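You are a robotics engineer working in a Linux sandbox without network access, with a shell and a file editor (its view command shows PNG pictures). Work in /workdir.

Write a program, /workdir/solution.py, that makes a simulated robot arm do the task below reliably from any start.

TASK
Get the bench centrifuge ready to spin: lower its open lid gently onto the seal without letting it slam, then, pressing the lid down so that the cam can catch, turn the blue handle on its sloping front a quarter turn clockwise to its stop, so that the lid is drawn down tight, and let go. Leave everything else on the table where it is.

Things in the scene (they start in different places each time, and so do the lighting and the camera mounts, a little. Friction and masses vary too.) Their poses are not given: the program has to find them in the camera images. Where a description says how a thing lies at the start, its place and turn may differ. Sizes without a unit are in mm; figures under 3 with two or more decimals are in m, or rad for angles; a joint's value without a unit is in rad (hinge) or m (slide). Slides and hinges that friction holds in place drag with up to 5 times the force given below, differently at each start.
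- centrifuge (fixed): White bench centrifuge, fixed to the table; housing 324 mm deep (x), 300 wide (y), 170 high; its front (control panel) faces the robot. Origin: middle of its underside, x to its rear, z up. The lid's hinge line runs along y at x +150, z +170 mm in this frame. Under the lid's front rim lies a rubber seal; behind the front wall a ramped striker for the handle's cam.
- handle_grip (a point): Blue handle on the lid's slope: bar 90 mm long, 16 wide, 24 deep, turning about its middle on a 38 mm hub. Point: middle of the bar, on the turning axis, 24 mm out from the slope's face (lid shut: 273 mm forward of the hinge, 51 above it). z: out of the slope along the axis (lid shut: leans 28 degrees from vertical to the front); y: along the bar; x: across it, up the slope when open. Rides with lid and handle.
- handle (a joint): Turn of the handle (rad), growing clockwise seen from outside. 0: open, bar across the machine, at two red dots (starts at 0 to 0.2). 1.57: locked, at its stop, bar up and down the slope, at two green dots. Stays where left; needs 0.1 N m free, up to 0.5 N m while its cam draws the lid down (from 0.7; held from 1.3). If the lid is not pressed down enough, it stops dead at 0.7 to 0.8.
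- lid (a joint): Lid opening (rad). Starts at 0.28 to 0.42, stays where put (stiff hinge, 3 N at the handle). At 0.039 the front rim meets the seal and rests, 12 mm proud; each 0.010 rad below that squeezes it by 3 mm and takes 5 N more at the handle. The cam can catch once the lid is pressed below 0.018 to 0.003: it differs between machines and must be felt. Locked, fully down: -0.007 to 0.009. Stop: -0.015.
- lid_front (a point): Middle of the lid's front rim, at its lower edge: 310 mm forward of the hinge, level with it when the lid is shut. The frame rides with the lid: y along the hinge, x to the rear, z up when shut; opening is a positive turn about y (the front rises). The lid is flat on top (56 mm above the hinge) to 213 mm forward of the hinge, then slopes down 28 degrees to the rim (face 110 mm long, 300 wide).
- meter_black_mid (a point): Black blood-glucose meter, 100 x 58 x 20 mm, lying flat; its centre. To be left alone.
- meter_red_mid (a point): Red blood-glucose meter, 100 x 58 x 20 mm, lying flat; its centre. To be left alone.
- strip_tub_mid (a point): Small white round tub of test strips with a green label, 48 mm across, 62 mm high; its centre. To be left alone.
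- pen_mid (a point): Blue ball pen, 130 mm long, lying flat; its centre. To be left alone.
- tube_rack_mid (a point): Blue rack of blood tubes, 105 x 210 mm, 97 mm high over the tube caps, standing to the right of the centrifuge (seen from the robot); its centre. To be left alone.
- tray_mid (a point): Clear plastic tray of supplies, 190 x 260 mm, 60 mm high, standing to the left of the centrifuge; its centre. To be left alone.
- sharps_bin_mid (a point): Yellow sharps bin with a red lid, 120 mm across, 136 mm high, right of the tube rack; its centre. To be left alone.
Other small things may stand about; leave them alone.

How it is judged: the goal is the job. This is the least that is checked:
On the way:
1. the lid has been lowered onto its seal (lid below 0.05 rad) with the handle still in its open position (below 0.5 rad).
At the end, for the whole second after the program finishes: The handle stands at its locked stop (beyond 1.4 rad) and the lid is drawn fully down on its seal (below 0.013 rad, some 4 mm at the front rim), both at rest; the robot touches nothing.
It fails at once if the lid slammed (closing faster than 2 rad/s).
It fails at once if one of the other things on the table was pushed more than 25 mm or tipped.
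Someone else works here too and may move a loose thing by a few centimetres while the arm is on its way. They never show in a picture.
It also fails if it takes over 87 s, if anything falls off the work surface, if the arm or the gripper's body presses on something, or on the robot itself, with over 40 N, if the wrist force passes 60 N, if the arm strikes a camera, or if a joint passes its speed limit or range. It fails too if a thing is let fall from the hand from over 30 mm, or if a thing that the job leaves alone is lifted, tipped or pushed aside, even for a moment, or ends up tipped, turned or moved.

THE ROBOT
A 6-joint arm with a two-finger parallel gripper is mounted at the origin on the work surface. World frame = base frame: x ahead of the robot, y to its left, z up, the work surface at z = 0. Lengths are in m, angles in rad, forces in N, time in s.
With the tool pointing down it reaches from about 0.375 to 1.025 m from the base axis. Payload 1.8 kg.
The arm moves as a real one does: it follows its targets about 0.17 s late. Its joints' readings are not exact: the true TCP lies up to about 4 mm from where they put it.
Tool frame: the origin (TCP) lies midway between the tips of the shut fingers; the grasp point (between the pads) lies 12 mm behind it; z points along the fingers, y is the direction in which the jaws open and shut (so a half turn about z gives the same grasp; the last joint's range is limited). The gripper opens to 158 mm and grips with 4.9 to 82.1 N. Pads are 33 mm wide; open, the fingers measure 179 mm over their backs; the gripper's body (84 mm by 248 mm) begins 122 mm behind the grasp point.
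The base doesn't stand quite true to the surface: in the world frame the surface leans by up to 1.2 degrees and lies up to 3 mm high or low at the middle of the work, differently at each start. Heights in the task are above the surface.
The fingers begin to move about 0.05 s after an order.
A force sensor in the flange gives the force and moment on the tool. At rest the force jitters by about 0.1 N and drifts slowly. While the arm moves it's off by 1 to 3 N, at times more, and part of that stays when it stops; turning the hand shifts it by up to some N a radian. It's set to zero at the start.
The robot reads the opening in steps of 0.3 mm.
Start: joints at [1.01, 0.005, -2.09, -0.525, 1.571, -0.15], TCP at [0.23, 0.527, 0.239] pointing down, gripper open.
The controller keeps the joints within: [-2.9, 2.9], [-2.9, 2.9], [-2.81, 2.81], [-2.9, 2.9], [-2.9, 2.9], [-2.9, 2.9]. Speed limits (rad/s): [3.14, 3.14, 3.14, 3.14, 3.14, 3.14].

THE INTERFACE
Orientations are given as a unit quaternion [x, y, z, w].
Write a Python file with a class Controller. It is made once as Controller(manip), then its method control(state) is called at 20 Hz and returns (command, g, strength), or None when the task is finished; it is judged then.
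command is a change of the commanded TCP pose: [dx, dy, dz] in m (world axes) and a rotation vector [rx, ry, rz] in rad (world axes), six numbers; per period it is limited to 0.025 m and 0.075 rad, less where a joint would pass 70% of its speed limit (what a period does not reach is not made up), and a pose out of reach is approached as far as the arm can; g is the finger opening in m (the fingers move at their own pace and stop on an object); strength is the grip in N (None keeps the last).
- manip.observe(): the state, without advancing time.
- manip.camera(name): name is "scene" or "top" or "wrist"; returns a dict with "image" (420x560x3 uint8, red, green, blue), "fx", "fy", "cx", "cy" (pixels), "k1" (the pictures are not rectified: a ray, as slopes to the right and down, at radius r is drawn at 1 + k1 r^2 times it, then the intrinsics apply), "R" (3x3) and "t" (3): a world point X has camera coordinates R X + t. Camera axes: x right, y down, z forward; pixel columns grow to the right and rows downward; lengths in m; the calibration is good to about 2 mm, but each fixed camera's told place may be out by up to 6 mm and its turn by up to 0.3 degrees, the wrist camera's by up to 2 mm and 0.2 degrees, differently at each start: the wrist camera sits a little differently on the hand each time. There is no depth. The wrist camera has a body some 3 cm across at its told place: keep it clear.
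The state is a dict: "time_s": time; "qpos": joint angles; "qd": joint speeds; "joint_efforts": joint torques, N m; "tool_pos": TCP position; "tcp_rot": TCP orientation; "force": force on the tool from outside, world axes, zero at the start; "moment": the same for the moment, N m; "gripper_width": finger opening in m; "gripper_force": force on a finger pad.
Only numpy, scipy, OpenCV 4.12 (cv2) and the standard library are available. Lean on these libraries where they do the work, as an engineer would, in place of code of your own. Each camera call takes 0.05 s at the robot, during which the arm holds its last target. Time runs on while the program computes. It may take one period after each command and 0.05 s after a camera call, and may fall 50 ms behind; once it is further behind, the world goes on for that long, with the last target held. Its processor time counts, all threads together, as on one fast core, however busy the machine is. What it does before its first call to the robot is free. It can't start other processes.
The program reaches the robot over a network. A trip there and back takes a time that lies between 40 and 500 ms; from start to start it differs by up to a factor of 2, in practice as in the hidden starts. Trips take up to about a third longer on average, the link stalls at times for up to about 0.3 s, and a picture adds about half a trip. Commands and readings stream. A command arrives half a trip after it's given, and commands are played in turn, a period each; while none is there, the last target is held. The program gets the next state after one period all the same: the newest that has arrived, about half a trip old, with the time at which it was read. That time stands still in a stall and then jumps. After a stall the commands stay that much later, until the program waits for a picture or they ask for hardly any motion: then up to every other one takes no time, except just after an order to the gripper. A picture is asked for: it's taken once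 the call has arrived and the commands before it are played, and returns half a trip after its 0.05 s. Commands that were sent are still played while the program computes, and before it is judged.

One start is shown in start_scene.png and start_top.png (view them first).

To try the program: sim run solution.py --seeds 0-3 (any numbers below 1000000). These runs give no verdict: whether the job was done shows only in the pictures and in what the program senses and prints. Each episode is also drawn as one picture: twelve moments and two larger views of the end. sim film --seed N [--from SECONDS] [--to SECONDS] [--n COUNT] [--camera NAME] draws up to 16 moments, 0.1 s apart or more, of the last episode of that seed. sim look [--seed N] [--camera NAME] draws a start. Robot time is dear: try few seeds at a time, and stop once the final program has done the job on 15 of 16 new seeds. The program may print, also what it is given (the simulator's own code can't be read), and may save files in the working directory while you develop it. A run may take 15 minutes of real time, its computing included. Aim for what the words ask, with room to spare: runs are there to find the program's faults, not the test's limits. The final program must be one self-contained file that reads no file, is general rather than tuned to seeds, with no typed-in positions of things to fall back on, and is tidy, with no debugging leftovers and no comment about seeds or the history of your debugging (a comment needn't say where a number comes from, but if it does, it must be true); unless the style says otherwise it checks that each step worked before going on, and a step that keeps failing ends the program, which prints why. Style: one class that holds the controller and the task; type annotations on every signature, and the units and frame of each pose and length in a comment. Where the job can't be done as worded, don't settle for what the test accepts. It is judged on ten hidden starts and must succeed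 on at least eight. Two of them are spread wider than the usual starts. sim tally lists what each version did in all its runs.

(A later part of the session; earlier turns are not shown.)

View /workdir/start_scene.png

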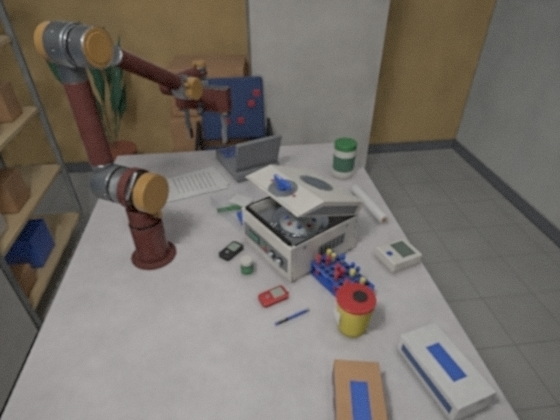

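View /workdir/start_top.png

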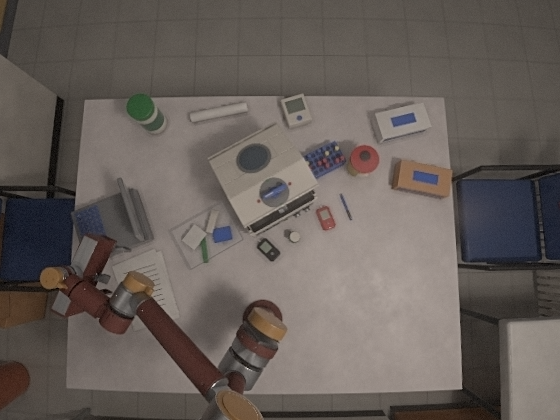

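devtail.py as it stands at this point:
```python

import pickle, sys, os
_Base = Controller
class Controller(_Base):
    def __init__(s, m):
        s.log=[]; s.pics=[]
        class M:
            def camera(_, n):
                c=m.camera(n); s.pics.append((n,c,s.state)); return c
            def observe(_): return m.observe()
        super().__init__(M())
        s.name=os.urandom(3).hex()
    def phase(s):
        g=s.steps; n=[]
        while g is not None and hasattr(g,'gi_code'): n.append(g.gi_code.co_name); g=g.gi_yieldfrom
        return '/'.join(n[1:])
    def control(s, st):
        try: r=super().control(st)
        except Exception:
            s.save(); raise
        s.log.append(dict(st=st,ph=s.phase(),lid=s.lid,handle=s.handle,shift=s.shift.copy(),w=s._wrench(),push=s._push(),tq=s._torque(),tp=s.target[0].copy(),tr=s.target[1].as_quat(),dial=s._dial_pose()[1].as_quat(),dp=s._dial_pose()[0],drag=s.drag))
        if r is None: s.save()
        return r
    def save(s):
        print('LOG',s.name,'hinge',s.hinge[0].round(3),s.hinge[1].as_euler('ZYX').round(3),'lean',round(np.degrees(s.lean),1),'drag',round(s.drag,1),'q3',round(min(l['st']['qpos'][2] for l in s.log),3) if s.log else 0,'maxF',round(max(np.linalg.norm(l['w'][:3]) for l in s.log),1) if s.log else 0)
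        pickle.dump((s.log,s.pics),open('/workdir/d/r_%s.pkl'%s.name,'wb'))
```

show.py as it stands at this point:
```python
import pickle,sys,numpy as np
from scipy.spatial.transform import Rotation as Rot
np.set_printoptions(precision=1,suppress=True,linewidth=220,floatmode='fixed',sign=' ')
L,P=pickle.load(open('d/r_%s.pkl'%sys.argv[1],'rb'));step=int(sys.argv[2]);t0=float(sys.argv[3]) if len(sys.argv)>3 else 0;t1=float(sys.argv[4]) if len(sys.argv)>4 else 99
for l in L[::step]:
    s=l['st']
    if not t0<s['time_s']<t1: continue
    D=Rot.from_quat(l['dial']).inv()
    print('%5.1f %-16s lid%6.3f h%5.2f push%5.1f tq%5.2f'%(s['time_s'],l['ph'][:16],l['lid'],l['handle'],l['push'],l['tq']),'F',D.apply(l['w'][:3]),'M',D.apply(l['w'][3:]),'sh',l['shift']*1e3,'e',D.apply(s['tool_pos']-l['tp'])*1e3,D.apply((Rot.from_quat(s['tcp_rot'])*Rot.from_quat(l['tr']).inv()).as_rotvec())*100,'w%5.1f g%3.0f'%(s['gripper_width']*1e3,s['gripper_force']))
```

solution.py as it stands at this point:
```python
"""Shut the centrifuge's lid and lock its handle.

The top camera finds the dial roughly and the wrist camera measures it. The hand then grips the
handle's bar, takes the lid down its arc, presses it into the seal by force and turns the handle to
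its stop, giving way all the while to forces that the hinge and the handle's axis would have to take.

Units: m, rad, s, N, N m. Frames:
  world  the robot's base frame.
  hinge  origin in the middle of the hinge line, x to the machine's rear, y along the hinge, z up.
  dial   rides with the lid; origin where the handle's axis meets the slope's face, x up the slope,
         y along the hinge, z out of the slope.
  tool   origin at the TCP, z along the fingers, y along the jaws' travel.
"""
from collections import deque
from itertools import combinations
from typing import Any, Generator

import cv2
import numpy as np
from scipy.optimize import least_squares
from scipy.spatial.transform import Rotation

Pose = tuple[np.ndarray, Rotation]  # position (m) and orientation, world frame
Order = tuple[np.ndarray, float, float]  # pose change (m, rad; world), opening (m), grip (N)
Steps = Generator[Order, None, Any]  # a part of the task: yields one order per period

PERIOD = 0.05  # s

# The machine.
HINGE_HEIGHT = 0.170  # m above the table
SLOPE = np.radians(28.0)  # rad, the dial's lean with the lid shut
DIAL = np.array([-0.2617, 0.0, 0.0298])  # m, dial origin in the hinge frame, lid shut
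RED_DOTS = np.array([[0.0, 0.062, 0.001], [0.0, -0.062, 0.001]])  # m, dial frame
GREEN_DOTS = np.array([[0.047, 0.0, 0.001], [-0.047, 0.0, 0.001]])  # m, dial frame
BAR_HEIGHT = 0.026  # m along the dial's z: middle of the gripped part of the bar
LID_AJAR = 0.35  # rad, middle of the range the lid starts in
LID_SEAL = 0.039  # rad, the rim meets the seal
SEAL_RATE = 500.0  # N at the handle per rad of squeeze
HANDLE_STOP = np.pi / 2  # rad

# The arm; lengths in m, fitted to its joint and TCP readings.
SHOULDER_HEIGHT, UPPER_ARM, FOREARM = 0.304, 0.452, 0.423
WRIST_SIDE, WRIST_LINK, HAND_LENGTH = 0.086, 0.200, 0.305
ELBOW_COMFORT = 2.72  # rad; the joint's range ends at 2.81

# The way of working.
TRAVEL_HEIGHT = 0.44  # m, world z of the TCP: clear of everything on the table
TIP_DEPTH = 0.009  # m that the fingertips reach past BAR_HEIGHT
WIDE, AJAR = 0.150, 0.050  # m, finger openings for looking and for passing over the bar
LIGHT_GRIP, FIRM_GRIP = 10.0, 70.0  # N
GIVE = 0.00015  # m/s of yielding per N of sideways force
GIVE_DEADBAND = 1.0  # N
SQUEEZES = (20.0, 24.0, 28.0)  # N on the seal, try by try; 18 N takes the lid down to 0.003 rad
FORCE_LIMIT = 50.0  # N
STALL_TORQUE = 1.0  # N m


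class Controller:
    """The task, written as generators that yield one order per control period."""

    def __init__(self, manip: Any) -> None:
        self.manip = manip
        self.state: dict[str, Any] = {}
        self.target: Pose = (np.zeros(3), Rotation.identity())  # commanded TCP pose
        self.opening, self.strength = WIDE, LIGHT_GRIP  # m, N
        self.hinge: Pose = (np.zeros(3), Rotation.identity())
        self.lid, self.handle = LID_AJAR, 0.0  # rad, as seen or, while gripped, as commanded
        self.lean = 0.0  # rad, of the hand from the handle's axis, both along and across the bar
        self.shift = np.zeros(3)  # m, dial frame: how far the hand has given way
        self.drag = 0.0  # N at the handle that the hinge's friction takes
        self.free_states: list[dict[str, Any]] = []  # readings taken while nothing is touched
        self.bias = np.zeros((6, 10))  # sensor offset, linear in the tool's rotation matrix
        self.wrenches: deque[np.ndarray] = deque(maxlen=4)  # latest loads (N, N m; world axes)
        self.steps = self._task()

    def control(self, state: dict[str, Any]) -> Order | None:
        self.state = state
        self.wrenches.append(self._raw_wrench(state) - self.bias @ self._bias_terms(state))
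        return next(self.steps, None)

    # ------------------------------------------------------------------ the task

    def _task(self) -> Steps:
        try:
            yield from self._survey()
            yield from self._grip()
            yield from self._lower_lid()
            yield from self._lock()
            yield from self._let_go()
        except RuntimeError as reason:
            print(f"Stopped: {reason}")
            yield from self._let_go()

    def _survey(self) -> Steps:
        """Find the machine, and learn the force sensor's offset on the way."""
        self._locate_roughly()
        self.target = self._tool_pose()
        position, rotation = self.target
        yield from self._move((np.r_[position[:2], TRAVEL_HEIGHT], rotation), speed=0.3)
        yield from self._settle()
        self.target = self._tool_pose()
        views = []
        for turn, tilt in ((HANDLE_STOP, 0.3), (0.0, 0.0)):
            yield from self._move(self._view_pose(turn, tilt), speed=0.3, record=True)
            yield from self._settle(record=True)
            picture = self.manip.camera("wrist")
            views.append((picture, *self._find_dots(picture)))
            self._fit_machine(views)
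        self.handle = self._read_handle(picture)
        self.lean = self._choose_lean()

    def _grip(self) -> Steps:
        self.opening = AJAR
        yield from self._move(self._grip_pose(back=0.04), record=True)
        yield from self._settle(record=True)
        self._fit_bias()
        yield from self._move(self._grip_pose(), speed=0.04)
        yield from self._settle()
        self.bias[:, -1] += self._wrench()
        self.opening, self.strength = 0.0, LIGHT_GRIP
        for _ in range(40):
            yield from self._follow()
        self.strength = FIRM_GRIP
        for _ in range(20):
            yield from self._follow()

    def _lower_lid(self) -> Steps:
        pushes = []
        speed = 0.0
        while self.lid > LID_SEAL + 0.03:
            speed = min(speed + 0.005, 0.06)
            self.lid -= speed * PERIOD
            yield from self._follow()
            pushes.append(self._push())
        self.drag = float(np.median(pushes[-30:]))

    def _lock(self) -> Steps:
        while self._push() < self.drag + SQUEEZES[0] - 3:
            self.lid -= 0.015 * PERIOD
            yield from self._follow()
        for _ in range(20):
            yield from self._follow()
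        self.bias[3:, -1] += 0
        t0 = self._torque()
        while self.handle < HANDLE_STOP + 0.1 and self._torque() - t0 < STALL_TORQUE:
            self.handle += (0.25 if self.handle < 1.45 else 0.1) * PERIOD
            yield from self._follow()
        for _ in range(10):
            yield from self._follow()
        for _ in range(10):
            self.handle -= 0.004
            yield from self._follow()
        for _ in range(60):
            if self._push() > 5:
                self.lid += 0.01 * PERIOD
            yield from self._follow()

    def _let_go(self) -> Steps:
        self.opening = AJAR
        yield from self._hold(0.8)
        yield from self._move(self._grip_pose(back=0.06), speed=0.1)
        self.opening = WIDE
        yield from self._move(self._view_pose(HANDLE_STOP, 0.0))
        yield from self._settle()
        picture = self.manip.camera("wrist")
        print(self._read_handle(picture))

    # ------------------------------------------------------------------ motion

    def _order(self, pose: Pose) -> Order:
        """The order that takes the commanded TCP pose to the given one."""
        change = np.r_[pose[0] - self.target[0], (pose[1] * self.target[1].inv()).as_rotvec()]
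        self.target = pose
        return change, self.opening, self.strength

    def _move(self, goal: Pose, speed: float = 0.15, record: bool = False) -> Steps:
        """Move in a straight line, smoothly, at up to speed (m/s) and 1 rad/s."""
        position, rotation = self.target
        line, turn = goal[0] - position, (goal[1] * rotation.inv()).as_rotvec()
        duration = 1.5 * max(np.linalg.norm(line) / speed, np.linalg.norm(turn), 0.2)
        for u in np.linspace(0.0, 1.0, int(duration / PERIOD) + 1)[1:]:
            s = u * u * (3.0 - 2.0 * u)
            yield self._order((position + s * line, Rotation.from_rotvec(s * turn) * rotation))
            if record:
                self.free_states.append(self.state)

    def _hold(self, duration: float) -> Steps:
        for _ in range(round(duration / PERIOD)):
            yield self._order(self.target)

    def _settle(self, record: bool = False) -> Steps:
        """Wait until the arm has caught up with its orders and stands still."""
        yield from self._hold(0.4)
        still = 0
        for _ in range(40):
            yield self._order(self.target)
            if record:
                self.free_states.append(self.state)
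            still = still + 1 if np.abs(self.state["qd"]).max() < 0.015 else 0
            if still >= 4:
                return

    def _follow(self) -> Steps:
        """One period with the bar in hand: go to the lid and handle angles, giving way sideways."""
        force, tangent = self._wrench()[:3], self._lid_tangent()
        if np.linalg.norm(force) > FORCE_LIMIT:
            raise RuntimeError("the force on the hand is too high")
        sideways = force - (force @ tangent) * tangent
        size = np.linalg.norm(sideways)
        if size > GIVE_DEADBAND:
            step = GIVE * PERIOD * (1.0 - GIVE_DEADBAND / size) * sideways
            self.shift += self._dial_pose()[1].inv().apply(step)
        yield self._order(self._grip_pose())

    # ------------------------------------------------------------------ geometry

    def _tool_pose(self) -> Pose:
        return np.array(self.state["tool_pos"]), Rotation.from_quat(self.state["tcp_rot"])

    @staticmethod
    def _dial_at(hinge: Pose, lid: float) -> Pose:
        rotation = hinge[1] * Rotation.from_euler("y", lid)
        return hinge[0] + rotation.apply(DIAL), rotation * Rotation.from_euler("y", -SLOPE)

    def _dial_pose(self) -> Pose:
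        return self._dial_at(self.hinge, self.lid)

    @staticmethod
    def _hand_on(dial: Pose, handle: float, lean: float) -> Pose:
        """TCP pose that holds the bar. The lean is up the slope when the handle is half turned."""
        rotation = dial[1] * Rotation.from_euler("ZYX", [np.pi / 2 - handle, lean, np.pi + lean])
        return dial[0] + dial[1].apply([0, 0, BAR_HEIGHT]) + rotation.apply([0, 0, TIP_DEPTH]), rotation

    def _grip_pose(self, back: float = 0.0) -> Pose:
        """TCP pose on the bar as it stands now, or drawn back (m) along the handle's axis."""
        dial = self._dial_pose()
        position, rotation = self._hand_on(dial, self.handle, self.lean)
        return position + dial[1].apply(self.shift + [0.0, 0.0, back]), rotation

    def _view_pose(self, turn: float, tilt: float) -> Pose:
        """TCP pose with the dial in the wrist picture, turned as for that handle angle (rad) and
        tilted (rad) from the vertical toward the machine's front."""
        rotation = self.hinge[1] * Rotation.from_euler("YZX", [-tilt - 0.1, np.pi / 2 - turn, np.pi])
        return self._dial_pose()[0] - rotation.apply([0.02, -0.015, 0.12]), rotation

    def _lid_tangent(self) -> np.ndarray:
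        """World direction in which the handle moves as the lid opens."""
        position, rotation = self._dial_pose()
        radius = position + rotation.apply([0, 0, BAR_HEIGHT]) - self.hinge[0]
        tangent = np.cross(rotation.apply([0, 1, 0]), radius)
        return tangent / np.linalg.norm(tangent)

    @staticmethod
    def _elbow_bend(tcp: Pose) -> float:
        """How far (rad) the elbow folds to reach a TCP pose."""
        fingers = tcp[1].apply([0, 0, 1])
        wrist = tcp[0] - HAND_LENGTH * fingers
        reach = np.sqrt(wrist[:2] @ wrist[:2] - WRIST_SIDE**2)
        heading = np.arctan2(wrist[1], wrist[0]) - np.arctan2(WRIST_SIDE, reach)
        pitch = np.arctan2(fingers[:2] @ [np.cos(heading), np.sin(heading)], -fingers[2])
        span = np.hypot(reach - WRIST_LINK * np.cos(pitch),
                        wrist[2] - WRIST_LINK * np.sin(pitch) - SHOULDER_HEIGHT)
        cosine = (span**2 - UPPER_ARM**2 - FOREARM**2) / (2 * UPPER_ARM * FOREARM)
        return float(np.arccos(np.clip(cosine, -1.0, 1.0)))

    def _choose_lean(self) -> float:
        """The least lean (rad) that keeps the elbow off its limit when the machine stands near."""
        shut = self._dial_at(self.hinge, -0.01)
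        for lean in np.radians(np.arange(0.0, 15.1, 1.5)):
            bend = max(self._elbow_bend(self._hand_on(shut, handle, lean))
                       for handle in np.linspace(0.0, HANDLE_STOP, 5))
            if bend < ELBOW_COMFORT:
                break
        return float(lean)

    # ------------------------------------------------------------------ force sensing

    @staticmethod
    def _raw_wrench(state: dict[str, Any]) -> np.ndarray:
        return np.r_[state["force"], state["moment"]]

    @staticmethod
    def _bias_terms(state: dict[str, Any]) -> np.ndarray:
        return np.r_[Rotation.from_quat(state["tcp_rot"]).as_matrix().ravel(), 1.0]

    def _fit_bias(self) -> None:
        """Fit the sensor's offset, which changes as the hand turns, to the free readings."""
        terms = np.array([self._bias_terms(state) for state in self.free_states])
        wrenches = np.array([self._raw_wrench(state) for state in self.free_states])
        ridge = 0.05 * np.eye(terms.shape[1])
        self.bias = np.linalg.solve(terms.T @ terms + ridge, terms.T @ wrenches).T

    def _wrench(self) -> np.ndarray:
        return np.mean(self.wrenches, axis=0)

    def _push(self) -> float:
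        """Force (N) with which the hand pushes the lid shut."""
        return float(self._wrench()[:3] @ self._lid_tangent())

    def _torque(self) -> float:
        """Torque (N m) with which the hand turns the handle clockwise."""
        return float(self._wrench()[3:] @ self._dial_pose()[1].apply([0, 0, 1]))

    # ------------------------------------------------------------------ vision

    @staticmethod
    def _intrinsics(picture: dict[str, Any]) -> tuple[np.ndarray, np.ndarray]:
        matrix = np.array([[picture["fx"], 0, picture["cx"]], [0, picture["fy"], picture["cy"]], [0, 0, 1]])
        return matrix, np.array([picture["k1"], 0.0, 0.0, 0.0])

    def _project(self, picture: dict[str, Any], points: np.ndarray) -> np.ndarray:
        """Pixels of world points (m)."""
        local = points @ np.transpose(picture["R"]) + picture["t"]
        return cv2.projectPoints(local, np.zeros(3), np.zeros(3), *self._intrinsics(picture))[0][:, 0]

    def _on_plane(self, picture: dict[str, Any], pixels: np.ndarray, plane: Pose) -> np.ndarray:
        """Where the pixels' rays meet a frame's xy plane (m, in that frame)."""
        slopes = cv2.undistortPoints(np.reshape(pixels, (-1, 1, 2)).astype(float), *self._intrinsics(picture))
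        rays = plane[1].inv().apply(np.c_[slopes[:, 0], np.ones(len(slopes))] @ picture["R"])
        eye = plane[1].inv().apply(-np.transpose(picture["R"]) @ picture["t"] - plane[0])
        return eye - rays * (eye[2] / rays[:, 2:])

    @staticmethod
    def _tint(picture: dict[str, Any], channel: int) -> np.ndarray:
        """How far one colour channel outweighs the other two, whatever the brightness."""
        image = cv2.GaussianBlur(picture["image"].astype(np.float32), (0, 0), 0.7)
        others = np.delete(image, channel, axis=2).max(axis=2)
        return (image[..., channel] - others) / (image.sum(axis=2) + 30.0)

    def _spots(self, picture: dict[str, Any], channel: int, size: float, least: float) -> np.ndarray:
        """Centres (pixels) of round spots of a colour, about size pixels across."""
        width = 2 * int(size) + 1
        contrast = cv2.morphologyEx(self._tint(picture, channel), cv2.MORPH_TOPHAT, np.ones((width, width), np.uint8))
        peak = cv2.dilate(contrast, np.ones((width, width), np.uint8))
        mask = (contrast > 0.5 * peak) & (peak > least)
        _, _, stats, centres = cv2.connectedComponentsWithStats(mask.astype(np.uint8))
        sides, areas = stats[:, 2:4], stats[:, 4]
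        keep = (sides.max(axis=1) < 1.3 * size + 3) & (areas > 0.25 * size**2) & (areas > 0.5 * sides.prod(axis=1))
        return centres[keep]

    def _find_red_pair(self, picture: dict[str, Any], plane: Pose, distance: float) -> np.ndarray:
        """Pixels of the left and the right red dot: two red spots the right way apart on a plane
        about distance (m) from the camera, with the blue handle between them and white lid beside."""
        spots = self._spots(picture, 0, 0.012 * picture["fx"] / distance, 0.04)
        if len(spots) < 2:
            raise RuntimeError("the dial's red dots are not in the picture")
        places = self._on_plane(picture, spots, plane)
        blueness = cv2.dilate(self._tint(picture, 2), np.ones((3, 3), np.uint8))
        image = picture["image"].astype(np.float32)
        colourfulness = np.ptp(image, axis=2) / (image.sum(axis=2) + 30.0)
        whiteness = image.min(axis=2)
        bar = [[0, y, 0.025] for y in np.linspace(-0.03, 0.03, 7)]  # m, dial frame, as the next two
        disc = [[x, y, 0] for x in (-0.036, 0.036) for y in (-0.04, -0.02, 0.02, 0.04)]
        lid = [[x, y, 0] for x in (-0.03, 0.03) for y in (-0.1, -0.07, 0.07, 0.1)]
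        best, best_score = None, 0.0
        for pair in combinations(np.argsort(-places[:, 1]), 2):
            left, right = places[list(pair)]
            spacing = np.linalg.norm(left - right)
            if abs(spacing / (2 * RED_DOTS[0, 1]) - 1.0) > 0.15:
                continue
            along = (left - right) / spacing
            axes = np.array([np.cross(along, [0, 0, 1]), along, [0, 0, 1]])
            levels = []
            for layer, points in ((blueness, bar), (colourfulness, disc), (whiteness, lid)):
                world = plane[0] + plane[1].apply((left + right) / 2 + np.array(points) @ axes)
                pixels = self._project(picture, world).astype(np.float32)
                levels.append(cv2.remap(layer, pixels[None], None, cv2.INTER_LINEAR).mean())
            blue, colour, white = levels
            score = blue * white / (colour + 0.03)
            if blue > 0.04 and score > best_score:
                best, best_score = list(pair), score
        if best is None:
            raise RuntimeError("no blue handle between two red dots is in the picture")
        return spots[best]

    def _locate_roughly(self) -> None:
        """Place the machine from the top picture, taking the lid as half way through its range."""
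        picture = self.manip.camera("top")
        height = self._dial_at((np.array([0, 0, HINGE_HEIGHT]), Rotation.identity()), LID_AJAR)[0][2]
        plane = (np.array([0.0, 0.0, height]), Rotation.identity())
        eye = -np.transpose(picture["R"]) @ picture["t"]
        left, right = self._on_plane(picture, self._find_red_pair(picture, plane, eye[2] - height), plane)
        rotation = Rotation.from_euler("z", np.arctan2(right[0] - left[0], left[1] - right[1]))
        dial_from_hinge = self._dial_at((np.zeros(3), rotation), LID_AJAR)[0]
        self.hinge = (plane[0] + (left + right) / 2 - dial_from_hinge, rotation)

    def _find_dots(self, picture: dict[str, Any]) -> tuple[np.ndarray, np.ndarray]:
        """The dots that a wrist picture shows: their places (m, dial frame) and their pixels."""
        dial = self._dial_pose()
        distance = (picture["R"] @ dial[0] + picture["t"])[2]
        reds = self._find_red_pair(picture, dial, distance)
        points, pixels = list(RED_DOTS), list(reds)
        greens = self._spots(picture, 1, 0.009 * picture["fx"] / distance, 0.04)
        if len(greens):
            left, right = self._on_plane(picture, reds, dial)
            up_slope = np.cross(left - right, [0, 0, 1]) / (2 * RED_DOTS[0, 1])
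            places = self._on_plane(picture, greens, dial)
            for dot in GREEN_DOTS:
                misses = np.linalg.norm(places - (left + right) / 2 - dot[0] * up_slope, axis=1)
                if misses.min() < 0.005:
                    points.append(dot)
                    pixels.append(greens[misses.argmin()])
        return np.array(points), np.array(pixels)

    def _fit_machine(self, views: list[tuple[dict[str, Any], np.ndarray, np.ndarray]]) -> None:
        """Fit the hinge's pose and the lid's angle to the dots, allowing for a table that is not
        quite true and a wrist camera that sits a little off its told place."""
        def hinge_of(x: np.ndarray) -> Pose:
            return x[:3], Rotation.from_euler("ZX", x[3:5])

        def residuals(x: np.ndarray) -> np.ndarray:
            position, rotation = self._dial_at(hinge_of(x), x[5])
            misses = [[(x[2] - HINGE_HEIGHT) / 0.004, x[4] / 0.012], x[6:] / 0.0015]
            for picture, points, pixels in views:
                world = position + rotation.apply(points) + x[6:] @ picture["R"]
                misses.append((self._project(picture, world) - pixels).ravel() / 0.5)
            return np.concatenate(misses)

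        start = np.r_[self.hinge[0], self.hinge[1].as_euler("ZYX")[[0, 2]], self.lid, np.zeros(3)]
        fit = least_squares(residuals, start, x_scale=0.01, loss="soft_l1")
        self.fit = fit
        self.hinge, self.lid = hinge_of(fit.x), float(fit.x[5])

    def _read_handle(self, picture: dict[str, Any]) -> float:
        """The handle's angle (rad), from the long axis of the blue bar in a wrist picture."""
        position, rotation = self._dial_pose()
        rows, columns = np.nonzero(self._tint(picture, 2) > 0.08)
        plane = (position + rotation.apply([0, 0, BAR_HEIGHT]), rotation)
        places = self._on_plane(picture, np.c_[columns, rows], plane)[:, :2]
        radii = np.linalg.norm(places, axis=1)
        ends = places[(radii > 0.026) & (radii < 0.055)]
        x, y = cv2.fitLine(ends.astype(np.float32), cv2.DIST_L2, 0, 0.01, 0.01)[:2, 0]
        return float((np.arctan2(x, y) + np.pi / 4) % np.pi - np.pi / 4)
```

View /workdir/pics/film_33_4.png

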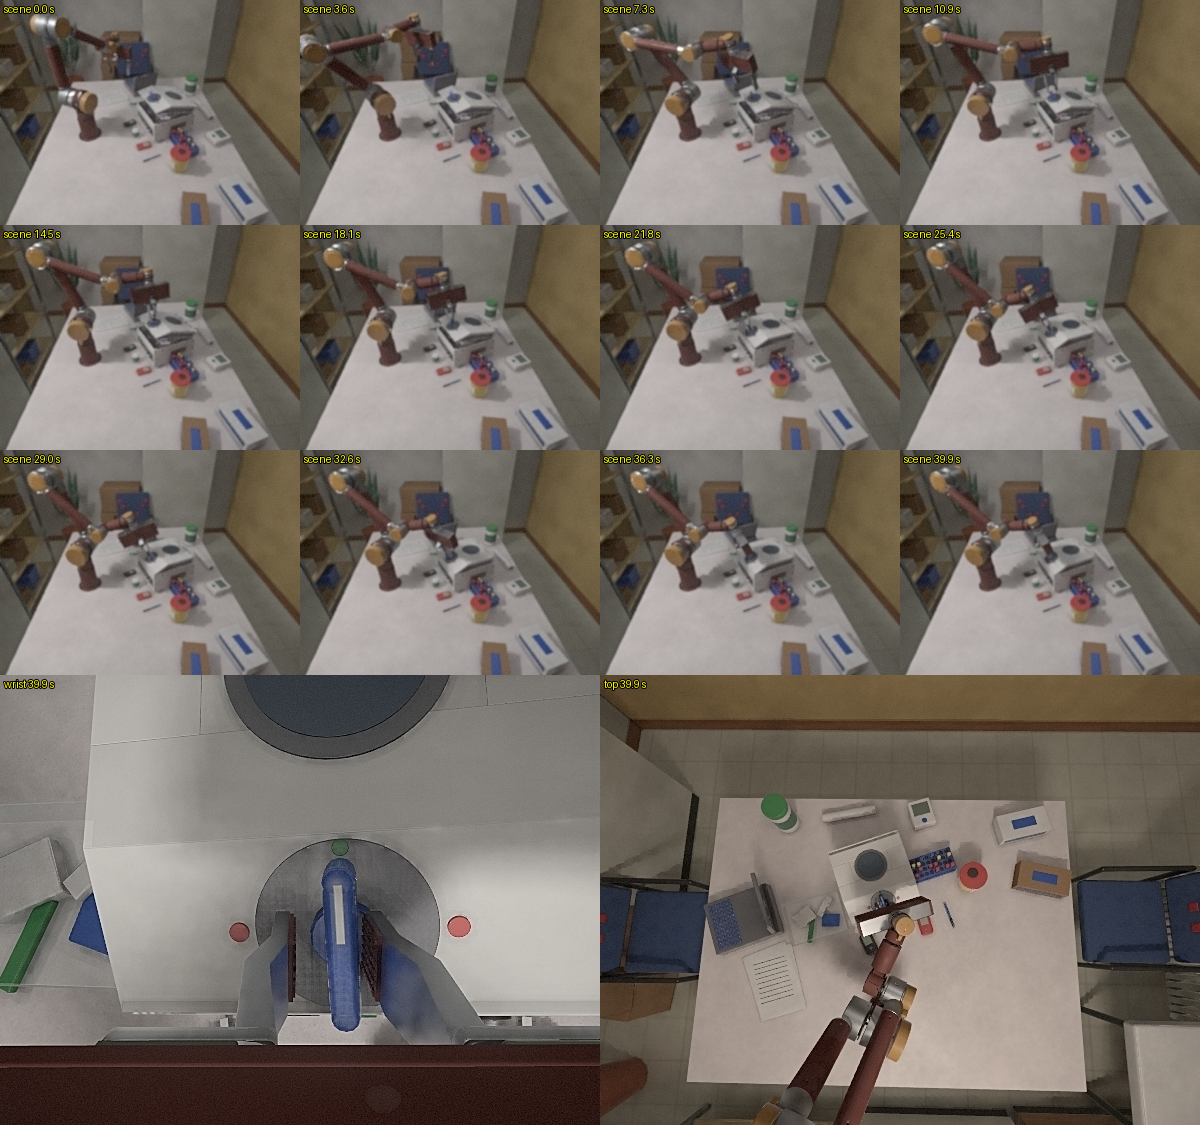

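```bash
cd /workdir; cat > a6.py <<'E'
import pickle,sys,numpy as np
from scipy.spatial.transform import Rotation as Rot
np.set_printoptions(precision=3,suppress=True,linewidth=200)
L,P=pickle.load(open('d/r_3cd589.pkl','rb'))
H=np.array([0.719,-0.215,0.173]);y=Rot.from_euler('z',-.45).apply([0,1,0])
t=np.array([l['st']['time_s'] for l in L]);W=np.array([l['w'] for l in L]);p=np.array([l['st']['tool_pos'] for l in L]);z=Rot.from_quat([l['st']['tcp_rot'] for l in L]).apply([0,0,1])
A=(W[:,3:]+np.cross(p-H,W[:,:3]))@y;B=np.cross(-z,W[:,:3])@y
for a,b in ((16.5,21),(28.5,36)):
    m=(t>a)&(t<b);x=np.linalg.lstsq(np.c_[-B[m],np.ones(m.sum())],A[m],rcond=None)[0];print(x,(A+x[0]*B)[m].std()/.278)
r=p-H; ang=np.arctan2(r[:,2],-r@np.cross(y,[0,0,1]))-np.arctan2(.0298+.017*.883,.2617+.017*.469)
for i in range(0,len(L),6):
    if t[i]>12.8:print(round(t[i],1),round(ang[i],3),round(np.hypot(r[i,2],r[i]@np.cross(y,[0,0,1]))*1e3,1),round(L[i]['push'],1),np.array([(A[i]+l*B[i])/.278 for l in (.2,.22,.24)]).round(1))
E
python3 a6.py; sim film --seed 4 --from 38.4 --to 39.9 --n 12 --camera wrist
```

```text
[0.301 0.24 ] 0.7169926810919612
[0.391 7.553] 2.2185789125829305
12.9 0.367 274.0 -0.1 [0.1 0.1 0.1]
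13.2 0.366 274.0 0.1 [0.2 0.3 0.3]
13.5 0.364 274.4 -0.4 [1.3 0.7 0.1]
13.8 0.364 274.4 -0.5 [ 0.9  0.4 -0.2]
14.1 0.364 274.4 -0.4 [1.2 0.6 0.1]
14.4 0.364 274.4 -0.4 [ 1.1  0.5 -0.1]
14.7 0.364 274.4 -0.2 [1.3 0.7 0.2]
15.0 0.364 274.4 0.4 [1.9 1.4 0.8]
15.3 0.364 274.3 0.1 [-0.1 -0.6 -1. ]
15.6 0.364 274.3 0.0 [-0.3 -0.7 -1.2]
15.9 0.364 274.4 -0.5 [-1.2 -1.5 -1.9]
16.2 0.364 274.7 -3.6 [-8.9 -8.2 -7.5]
16.5 0.364 274.8 -1.3 [-8.7 -7.4 -6.2]
16.8 0.354 274.7 1.6 [-2.9 -2.  -1.1]
17.1 0.334 274.6 2.6 [-0.   0.3  0.7]
17.4 0.315 274.7 2.1 [-0.4 -0.1  0.2]
17.7 0.296 274.8 1.4 [-1.6 -1.4 -1.1]
18.0 0.277 274.8 2.5 [0.2 0.5 0.7]
18.3 0.259 274.8 2.5 [1. 1. 1.]
18.6 0.239 274.8 2.7 [2.1 1.8 1.6]
18.9 0.222 274.9 2.5 [2.1 1.8 1.6]
19.2 0.204 275.0 2.6 [2.1 1.9 1.7]
19.5 0.186 275.0 1.9 [1.3 1.1 0.9]
19.8 0.169 275.1 2.1 [1.3 1.2 1. ]
20.1 0.155 275.2 1.7 [0.7 0.8 0.8]
20.4 0.144 275.4 0.6 [-0.8 -0.4 -0. ]
20.7 0.124 275.4 0.1 [-1.1 -0.7 -0.4]
21.0 0.099 275.4 0.9 [-0.1 -0.1  0. ]
21.3 0.076 275.4 2.2 [2.  1.8 1.5]
21.6 0.064 275.4 1.5 [1.  0.7 0.4]
21.9 0.06 275.4 1.8 [1.6 1.4 1.2]
22.2 0.058 275.5 1.5 [1.1 0.9 0.7]
22.5 0.054 275.5 1.4 [0.9 0.7 0.6]
22.8 0.051 275.5 1.0 [0.4 0.3 0.2]
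23.1 0.048 275.5 2.5 [2.  1.9 1.9]
23.4 0.044 275.5 3.6 [2.9 2.8 2.8]
23.7 0.04 275.5 5.4 [5. 5. 5.]
24.0 0.037 275.5 6.6 [6.6 6.5 6.4]
24.3 0.034 275.5 7.0 [7.2 7.1 7. ]
24.6 0.032 275.5 8.9 [9.7 9.6 9.5]
24.9 0.029 275.6 9.6 [10.2 10.   9.9]
25.2 0.027 275.6 10.4 [11.3 11.3 11.2]
25.5 0.025 275.6 11.0 [12. 12. 12.]
25.8 0.022 275.6 12.4 [13.7 13.8 13.8]
26.1 0.02 275.6 13.3 [14.8 14.9 15. ]
26.4 0.018 275.6 13.6 [14.8 14.9 15.1]
26.7 0.016 275.6 14.5 [15.6 15.8 16. ]
26.9 0.014 275.6 15.2 [16.2 16.4 16.6]
27.3 0.011 275.5 16.4 [17.5 17.7 18. ]
27.6 0.009 275.5 17.5 [18.5 18.7 19. ]
27.9 0.007 275.5 18.8 [19.7 20.  20.2]
28.2 0.005 275.5 19.6 [20.6 20.9 21.2]
28.4 0.005 275.5 18.1 [18.1 18.6 19.1]
28.8 0.005 275.6 17.6 [17.4 18.  18.6]
29.1 0.005 275.6 17.9 [17.9 18.6 19.3]
29.4 0.005 275.5 17.5 [17.6 18.3 19. ]
29.7 0.005 275.6 14.6 [13.2 14.2 15.2]
30.0 0.005 275.5 15.3 [13.8 14.9 16. ]
30.2 0.005 275.5 16.7 [15.3 16.4 17.5]
30.6 0.005 275.4 18.8 [18.4 19.4 20.3]
30.9 0.005 275.3 20.7 [20.8 21.6 22.4]
31.2 0.005 275.2 20.6 [21.1 21.8 22.4]
31.5 0.005 275.1 20.6 [21.4 21.9 22.4]
31.8 0.005 275.1 20.7 [21.4 22.  22.6]
32.1 0.005 275.1 20.8 [21.2 22.  22.8]
32.4 0.005 275.1 20.9 [20.5 21.3 22.2]
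32.7 0.005 275.1 21.3 [21. 22. 23.]
33.0 0.005 275.1 19.8 [19.1 20.1 21.2]
33.3 0.005 275.1 17.3 [17.  18.3 19.5]
33.6 0.005 275.2 13.4 [12.1 13.5 14.8]
33.9 0.007 275.1 13.8 [13.7 15.  16.4]
34.2 0.007 275.0 17.8 [18.6 19.6 20.6]
34.5 0.005 274.9 20.8 [22.8 23.5 24.3]
34.8 0.005 274.9 21.7 [23.9 24.6 25.2]
35.1 0.005 274.9 20.5 [22.7 23.4 24. ]
35.4 0.005 275.0 19.6 [21.5 22.3 23. ]
35.7 0.005 275.0 18.4 [19.9 20.8 21.7]
36.0 0.005 275.0 17.8 [18.8 19.7 20.7]
36.3 0.005 275.0 17.1 [18.1 19.  20. ]
36.6 0.004 275.0 17.6 [18.3 19.1 20. ]
36.9 0.004 275.0 18.3 [19.3 20.1 21. ]
37.2 0.004 275.0 18.9 [20.4 21.2 22. ]
37.5 0.003 275.1 21.2 [22.2 23.2 24.3]
37.8 0.004 275.1 16.6 [15.3 16.6 17.9]
38.1 0.005 275.1 15.0 [13.  14.4 15.7]
38.4 0.006 275.1 14.8 [13.3 14.5 15.8]
38.7 0.007 275.0 14.8 [13.2 14.3 15.4]
39.0 0.008 275.0 14.6 [13. 14. 15.]
39.3 0.009 274.9 13.9 [11.8 12.7 13.6]
39.6 0.01 274.9 13.3 [11.1 12.  12.8]
39.9 0.011 275.0 10.6 [7.4 8.4 9.4]
40.2 -0.006 277.7 6.7 [3.8 4.5 5.3]
40.5 -0.009 278.3 1.0 [1.2 1.2 1.2]
40.8 -0.003 277.2 1.0 [1.1 1.1 1. ]
41.1 0.001 278.1 0.6 [0.6 0.5 0.5]
41.4 0.058 290.7 0.2 [0.7 0.7 0.7]
41.7 0.132 310.5 0.8 [1.1 1.1 1.1]
42.0 0.157 318.5 -0.9 [-1.5 -1.6 -1.7]
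42.3 0.293 325.4 0.8 [1.6 1.7 1.8]
42.6 0.301 328.9 -1.1 [-2. -2. -2.]
42.9 0.3 328.4 -1.3 [-2.1 -2.1 -2. ]
picture: /workdir/pics/part_0_4.png
```

View /workdir/pics/part_0_4.png

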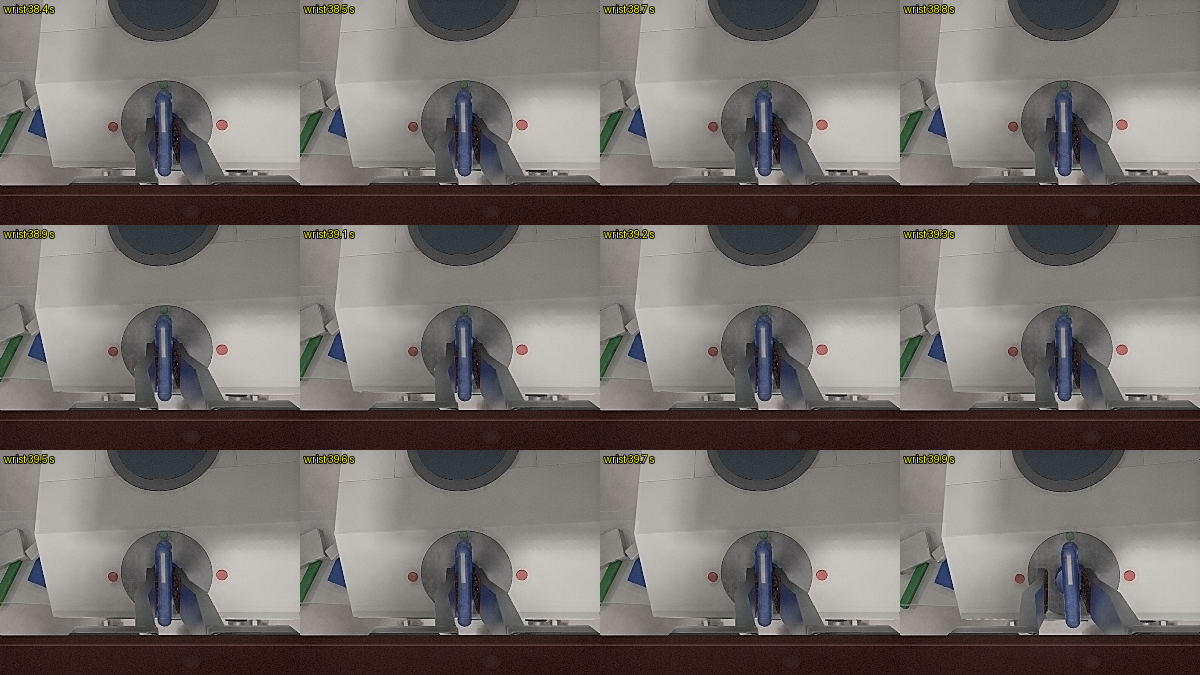

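```bash
cd /workdir; cat > edit.py <<'E'
s=open('solution.py').read()
def between(a,b,new):
    global s
    i=s.index(a); j=s.index(b,i) if b else len(s); s=s[:i]+new+s[j:]
between("# The arm; lengths","class Controller",'''# The arm. The link lengths (m) are fitted to its joint and TCP readings.
SHOULDER_HEIGHT, UPPER_ARM, FOREARM = 0.304, 0.452, 0.423
WRIST_SIDE, WRIST_LINK, HAND_LENGTH = 0.086, 0.200, 0.305
SENSOR = np.array([0.0, 0.0, -0.24])  # m, tool frame: about where the moment is measured
ELBOW_COMFORT = 2.73  # rad; the joint's range ends at 2.81

# The way of working.
TRAVEL_HEIGHT = 0.44  # m, world z of the TCP: clear of everything on the table
VIEW_OFFSET = np.array([0.02, -0.015, 0.12])  # m, tool frame: where the dial is for a wrist picture
WIDE, AJAR = 0.150, 0.040  # m, finger openings for looking and for passing over the bar
BAR_IN_HAND = (0.013, 0.027)  # m, finger openings that mean the bar is held
LIGHT_GRIP, FIRM_GRIP = 10.0, 70.0  # N
GIVE = 0.00015  # m/s of yielding per N of sideways force
GIVE_DEADBAND = 1.0  # N
SQUEEZES = (20.0, 25.0, 30.0)  # N on the seal, try by try; 18 N takes the lid down to 0.003 rad
PUSH_LIMIT, FORCE_LIMIT = 42.0, 52.0  # N: the hardest push on the lid; the force that ends a try
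JAM_TORQUE = 2.0  # N m, rise in torque that means a jam where the handle should turn freely
LAST_TRY, GIVE_UP = 54.0, 77.0  # s: no new try starts after the first, a try ends at the second


''')
between("        self.shift = np.zeros(3)  # m, dial","        self.free_states:",'''        self.shift = np.zeros(3)  # m, dial frame: how far the hand has given way
        self.drag = 0.0  # N at the handle that the hinge's friction takes
        self.lid_error = 0.0  # rad, self.lid less the true angle, as the feel of the seal tells
        self.camera_shift = np.zeros(3)  # m, camera frame: correction to the wrist camera's t
''')
between("    def _task(self)","    # ------------------------------------------------------------------ motion",'''    def _task(self) -> Steps:
        try:
            yield from self._survey()
            for _ in range(3):
                try:
                    yield from self._grip()
                    yield from self._lower_lid()
                    yield from self._lock()
                except RuntimeError as reason:
                    print(f"This try failed: {reason}.")
                yield from self._let_go()
                yield from self._inspect()
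                lid = self.lid - self.lid_error
                seen = f"handle seen at {self.handle:.2f} rad, lid at {lid:.3f} rad"
                if self.handle > HANDLE_STOP - 0.08 and lid < 0.025:
                    print(f"Locked: {seen}.")
                    return
                if self.state["time_s"] > LAST_TRY:
                    break
            raise RuntimeError(f"the lid would not lock ({seen})")
        except RuntimeError as reason:
            print(f"Stopped: {reason}.")

    def _survey(self) -> Steps:
        """Find the machine, and learn the force sensor's offset on the way."""
        yield from self._with_picture("top", self._locate_roughly)
        position, rotation = self.target = self._tool_pose()
        yield from self._move((np.r_[position[:2], TRAVEL_HEIGHT], rotation), speed=0.3)
        yield from self._settle()
        self.target = self._tool_pose()
        views = []
        for turn, tilt in ((HANDLE_STOP, 0.4), (0.0, 0.1)):
            yield from self._travel(self._view_pose(turn, tilt), speed=0.3)
            views.append((yield from self._with_picture("wrist", self._find_dots)))
            self._fit_machine(views)
        self.handle = yield from self._with_picture("wrist", self._read_handle)
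        self.lean = self._choose_lean()

    def _grip(self) -> Steps:
        """Take the handle's bar between the pads."""
        self.opening, self.shift = AJAR, np.zeros(3)
        yield from self._travel(self._grip_pose(back=0.035), speed=0.15)
        self._fit_bias()
        for order in self._move(self._grip_pose(), speed=0.03):
            yield order
            if np.linalg.norm(self._wrench()[:3]) > 12.0:
                raise RuntimeError("the fingers met something on the way to the bar")
        yield from self._settle()
        self.opening, self.strength = 0.0, LIGHT_GRIP
        yield from self._hold(1.0)
        self.strength = FIRM_GRIP
        for _ in range(12):
            yield from self._follow()

    def _lower_lid(self) -> Steps:
        """Take the lid down to just above its seal, and measure the hinge's drag."""
        pushes, speed = [], 0.0
        while self.lid > LID_SEAL + 0.025:
            speed = min(speed + 0.004, 0.06)  # rad/s
            self.lid -= speed * PERIOD
            yield from self._follow()
            pushes.append(self._push())
        if len(pushes) > 60:
            self.drag = float(np.median(pushes[-40:]))
        if self._felt_lid() > LID_SEAL + 0.12:
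            raise RuntimeError("the lid did not come down")

    def _lock(self) -> Steps:
        """Press the lid into the seal, harder each time the cam fails to catch, and turn to the stop.
        The angles are commanded ones: the handle follows them up to 0.15 rad late."""
        for squeeze in SQUEEZES:
            yield from self._press(squeeze)
            if (yield from self._turn(0.66, 0.3, JAM_TORQUE)) and (yield from self._turn(0.95, 0.12, 0.9)):
                break
            print(f"The cam did not catch with {squeeze:.0f} N on the seal.")
            while self.handle > 0.55:
                self.handle -= 0.3 * PERIOD
                yield from self._follow()
        else:
            raise RuntimeError("the cam would not catch")
        if not (yield from self._turn(HANDLE_STOP - 0.04, 0.3, JAM_TORQUE)):
            raise RuntimeError("the handle jammed on the cam")
        if (yield from self._turn(HANDLE_STOP + 0.15, 0.06, 0.5)):
            raise RuntimeError("the handle's stop was not felt")

    def _press(self, squeeze: float) -> Steps:
        """Push the lid down until the seal pushes back with the given force (N)."""
        while self._push() < min(self.drag + squeeze, PUSH_LIMIT):
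            if self.lid < -0.16:
                raise RuntimeError("the seal was not felt")
            self.lid -= 0.018 * PERIOD
            yield from self._follow()
        self.lid_error = self._felt_lid() - (LID_SEAL - (self._push() - self.drag) / SEAL_RATE)
        for _ in range(8):
            yield from self._follow()

    def _turn(self, goal: float, speed: float, rise: float) -> Steps:
        """Turn clockwise at speed (rad/s) to goal (rad). Returns False, and stops short, if the
        torque rises by more than rise (N m)."""
        limit = max(self._torque(), 0.0) + rise
        while self.handle < goal:
            if self._torque() > limit:
                return False
            self.handle += speed * PERIOD
            yield from self._follow()
        return True

    def _let_go(self) -> Steps:
        """Take the load off the arm, which is springy and would jump, then open and draw back."""
        yield from self._relax(1.6)
        self.strength = LIGHT_GRIP
        yield from self._relax(0.6)
        for self.opening in np.linspace(self.state["gripper_width"], AJAR - 0.005, 14):
            yield self._order(self.target)
        yield from self._hold(0.3)
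        position, rotation = self.target
        yield from self._move((position + self._dial_pose()[1].apply([0, 0, 0.06]), rotation), speed=0.08)
        self.lid = max(self.lid, 0.0)

    def _inspect(self) -> Steps:
        """Look at how the lid and the handle stand."""
        self.opening = WIDE
        yield from self._travel(self._view_pose(self.handle, SLOPE - self.lid - 0.15), speed=0.15)
        self.lid = self._fit_lid((yield from self._with_picture("wrist", self._find_dots)))
        self.handle = yield from self._with_picture("wrist", self._read_handle)

''')
between("    def _move(self","    def _follow(self)",'''    def _move(self, goal: Pose, speed: float) -> Steps:
        """Move in a straight line, smoothly, at up to speed (m/s) and 1 rad/s."""
        position, rotation = self.target
        line, turn = goal[0] - position, (goal[1] * rotation.inv()).as_rotvec()
        duration = 1.5 * max(np.linalg.norm(line) / speed, np.linalg.norm(turn), 0.2)
        for u in np.linspace(0.0, 1.0, int(duration / PERIOD) + 1)[1:]:
            s = u * u * (3.0 - 2.0 * u)
            yield self._order((position + s * line, Rotation.from_rotvec(s * turn) * rotation))

    def _hold(self, duration: float) -> Steps:
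        for _ in range(round(duration / PERIOD)):
            yield self._order(self.target)

    def _settle(self) -> Steps:
        """Wait until the arm has caught up with its orders and stands still."""
        yield from self._hold(0.4)
        still = 0
        for _ in range(40):
            read_at = self.state["time_s"]
            yield self._order(self.target)
            if self.state["time_s"] > read_at:
                still = still + 1 if np.abs(self.state["qd"]).max() < 0.015 else 0
            if still >= 4:
                return

    def _travel(self, goal: Pose, speed: float) -> Steps:
        """Move through free air and come to rest at the goal, noting the force sensor's readings."""
        for _ in range(3):
            for order in chain(self._move(goal, speed), self._settle()):
                yield order
                self.free_states.append(self.state)
            position, rotation = self._tool_pose()
            if np.linalg.norm(position - goal[0]) < 0.004 and (rotation * goal[1].inv()).magnitude() < 0.02:
                return
            self.target = (position, rotation)
        raise RuntimeError("the arm cannot reach its place over the machine")

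    def _relax(self, duration: float) -> Steps:
        """Ease the commanded pose onto the measured one, so that the arm stops pushing."""
        for _ in range(round(duration / PERIOD)):
            (position, rotation), (actual_position, actual_rotation) = self.target, self._tool_pose()
            turn = Rotation.from_rotvec(0.1 * (actual_rotation * rotation.inv()).as_rotvec())
            yield self._order((position + 0.1 * (actual_position - position), turn * rotation))

''')
s=s.replace('''            raise RuntimeError("the force on the hand is too high")
''','''            raise RuntimeError("the force on the hand is too high")
        if not BAR_IN_HAND[0] < self.state["gripper_width"] < BAR_IN_HAND[1]:
            raise RuntimeError("the bar is not between the pads")
        if self.state["time_s"] > GIVE_UP:
            raise RuntimeError("time is running out")
''')
s=s.replace('''        return dial[0] + dial[1].apply([0, 0, BAR_HEIGHT]) + rotation.apply([0, 0, TIP_DEPTH]), rotation
''','''        depth = 0.009 - 0.01 * lean  # m of fingertip past BAR_HEIGHT; keeps the corners off the hub
        return dial[0] + dial[1].apply([0, 0, BAR_HEIGHT]) + rotation.apply([0, 0, depth]), rotation
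''')
s=s.replace("[-tilt - 0.1, np","[-tilt, np").replace("rotation.apply([0.02, -0.015, 0.12])","rotation.apply(VIEW_OFFSET)")
between("    def _lid_tangent","    @staticmethod\n    def _elbow_bend",'''    def _lid_sweep(self) -> np.ndarray:
        """How the bar moves as the lid opens (m per rad, world axes)."""
        position, rotation = self._dial_pose()
        radius = position + rotation.apply([0, 0, BAR_HEIGHT]) - self.hinge[0]
        return np.cross(rotation.apply([0, 1, 0]), radius)

    def _felt_lid(self) -> float:
        """The lid's angle (rad) by the measured place of the hand that holds the bar."""
        sweep = self._lid_sweep()
        return self.lid + float((self._tool_pose()[0] - self.target[0]) @ sweep / (sweep @ sweep))

''')
s=s.replace("force, tangent = self._wrench()[:3], self._lid_tangent()","force, sweep = self._wrench()[:3], self._lid_sweep()").replace("force - (force @ tangent) * tangent","force - (force @ sweep) / (sweep @ sweep) * sweep")
s=s.replace("shut = self._dial_at(self.hinge, -0.01)","pressed = self._dial_at(self.hinge, -0.04)").replace("self._hand_on(shut,","self._hand_on(pressed,")
between("    def _push(self)","    # ------------------------------------------------------------------ vision",'''    def _moment_about(self, frame: Pose) -> np.ndarray:
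        """Moment on the tool (N m) about a frame's origin, in that frame's axes."""
        position, rotation = self._tool_pose()
        force, moment = np.split(self._wrench(), 2)
        return frame[1].inv().apply(moment + np.cross(position + rotation.apply(SENSOR) - frame[0], force))

    def _push(self) -> float:
        """The hand's moment about the hinge, as a force (N) at the handle that shuts the lid."""
        return float(self._moment_about(self.hinge)[1] / np.linalg.norm(self._lid_sweep()))

    def _torque(self) -> float:
        """Torque (N m) with which the hand turns the handle clockwise."""
        return float(self._moment_about((self._tool_pose()[0], self._dial_pose()[1]))[2])

''')
s=s.replace('''# ------------------------------------------------------------------ vision

''','''# ------------------------------------------------------------------ vision

    def _with_picture(self, camera: str, read: Callable[[Picture], Any]) -> Steps:
        """Return what read makes of a picture from that camera, taking another if it fails."""
        for tries_left in (2, 1, 0):
            picture = dict(self.manip.camera(camera))
            if camera == "wrist":
                picture["t"] = picture["t"] + self.camera_shift
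            try:
                return read(picture)
            except RuntimeError:
                if not tries_left:
                    raise
            yield from self._hold(0.2)

''')
s=s.replace('''    def _locate_roughly(self) -> None:''','''    def _locate_roughly(self, picture: Picture) -> None:''').replace('''        picture = self.manip.camera("top")
''','')
s=s.replace("picture: dict[str, Any]","picture: Picture").replace("def _find_dots(self, picture: Picture) -> tuple[np.ndarray, np.ndarray]:","def _find_dots(self, picture: Picture) -> View:").replace('''"""The dots that a wrist picture shows: their places (m, dial frame) and their pixels."""''','''"""The red dots and those of the green ones that a wrist picture shows."""''').replace("return np.array(points), np.array(pixels)","return picture, np.array(points), np.array(pixels)")
between("    def _fit_machine","    def _read_handle",'''    def _dot_misses(self, view: View, dial: Pose, camera_shift: np.ndarray) -> np.ndarray:
        """Pixels between the dots seen and those of a dial so placed."""
        picture, points, pixels = view
        world = dial[0] + dial[1].apply(points) + camera_shift @ picture["R"]
        return (self._project(picture, world) - pixels).ravel()

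    def _fit_machine(self, views: list[View]) -> None:
        """Fit the hinge's pose and the lid's angle to the dots, allowing for a table that is not
        quite true and a wrist camera that sits a little off its told place."""
        def hinge_of(x: np.ndarray) -> Pose:
            return x[:3], Rotation.from_euler("ZX", x[3:5])

        def residuals(x: np.ndarray) -> np.ndarray:
            dial = self._dial_at(hinge_of(x), x[5])
            priors = np.r_[(x[2] - HINGE_HEIGHT) / 0.004, x[4] / 0.012, x[6:] / 0.0015]
            return np.concatenate([priors] + [self._dot_misses(view, dial, x[6:]) / 0.5 for view in views])

        start = np.r_[self.hinge[0], self.hinge[1].as_euler("ZYX")[[0, 2]], self.lid, np.zeros(3)]
        fit = least_squares(residuals, start, x_scale=0.01, loss="soft_l1")
        if np.sqrt(np.mean(fit.fun**2)) > 5.0 or not -0.05 < fit.x[5] < 0.6:
            raise RuntimeError("the dots seen do not fit the machine")
        self.hinge, self.lid = hinge_of(fit.x), float(fit.x[5])
        if len(views) > 1:
            self.camera_shift = fit.x[6:]

    def _fit_lid(self, view: View) -> float:
        """The lid's angle (rad) from the dots, the hinge being known."""
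        def residuals(x: np.ndarray) -> np.ndarray:
            return self._dot_misses(view, self._dial_at(self.hinge, x[0]), np.zeros(3))

        return float(least_squares(residuals, [self.lid], x_scale=0.01).x[0])

''')
s=s.replace('''        x, y = cv2.fitLine''','''        if len(ends) < 200:
            raise RuntimeError("the handle's bar is not in the picture")
        x, y = cv2.fitLine''')
s=s.replace("from itertools import combinations","from itertools import chain, combinations").replace("import Any, Generator","import Any, Callable, Generator")
s=s.replace('''Steps = Gen''','''Picture = dict[str, Any]  # as manip.camera returns it
View = tuple[Picture, np.ndarray, np.ndarray]  # a picture, dots (m, dial frame) and their pixels
Steps = Gen''')
s=s.replace('''        yield from self._with_picture("top", self._locate_roughly)
        position, rotation = self.target = self._tool_pose()
''','''        position, rotation = self.target = self._tool_pose()
        yield from self._with_picture("top", self._locate_roughly)
''')
open('solution.py','w').write(s)
E
python3 edit.py
python3 - <<'E'
s=open('/workdir/devtail.py').read()
s=s.replace("        if r is None: s.save()","        if s.f is None: s.f=open('/workdir/d/r_%s.pkl'%s.name,'wb')\n        pickle.dump(s.log[-1],s.f); s.f.flush()\n        if r is None: s.save()").replace("s.log=[];","s.f=None; s.log=[];").replace("pickle.dump((s.log,s.pics),open('/workdir/d/r_%s.pkl'","pickle.dump(s.pics,open('/workdir/d/p_%s.pkl'").replace("drag=s.drag","drag=s.drag,felt=s._felt_lid(),lerr=s.lid_error,hinge=s.hinge[0],lean=s.lean")
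open('/workdir/devtail.py','w').write(s)
s=open('/workdir/show.py').read()
s=s.replace("L,P=pickle.load(open('d/r_%s.pkl'%sys.argv[1],'rb'));","from ld import load\nL=load(sys.argv[1]);").replace("lid%6.3f h","lid%6.3f/%6.3f h").replace("l['lid'],","l['lid'],l['felt'],")
open('/workdir/show.py','w').write(s)
open('/workdir/ld.py','w').write('''import pickle
def load(n):
    f=open('/workdir/d/r_%s.pkl'%n,'rb');L=[]
    while True:
        try: L.append(pickle.load(f))
        except Exception: return L
''')
E
mv d/r_3cd589.pkl d/old.pkl; cat solution.py devtail.py > dev.py; sim run dev.py --seeds 4,10; ls -t d/r_*
```

```text
seed 4: ran (41.78 s, 0.19 s of it while the program computed)
  peaks (forces smoothed over 0.04 s; joint_speed as a share of its limit): {'wrist_N': 31.21, 'joint_speed': 0.3}
  printed:
    Stopped: no blue handle between two red dots is in the picture.
    LOG ddad7c hinge [0.712 0.098 0.172] [0.343 0.    0.002] lean 10.5 drag 1.0 q3 -2.71 maxF 30.7
seed 10: ran (41.52 s, 0.41 s of it while the program computed)
  peaks (forces smoothed over 0.04 s; joint_speed as a share of its limit): {'wrist_N': 23.07, 'joint_speed': 0.43}
  printed:
    Locked: handle seen at 1.57 rad, lid at -0.006 rad.
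    LOG 1f2f2d hinge [0.768 0.003 0.172] [-0.033 -0.     0.005] lean 3.0 drag 2.0 q3 -2.723 maxF 23.7
seed 4 drawn, picture: /workdir/pics/film_35_4.png
seed 10 drawn, picture: /workdir/pics/film_35_10.png
2 run
d/r_ddad7c.pkl
d/r_1f2f2d.pkl
```

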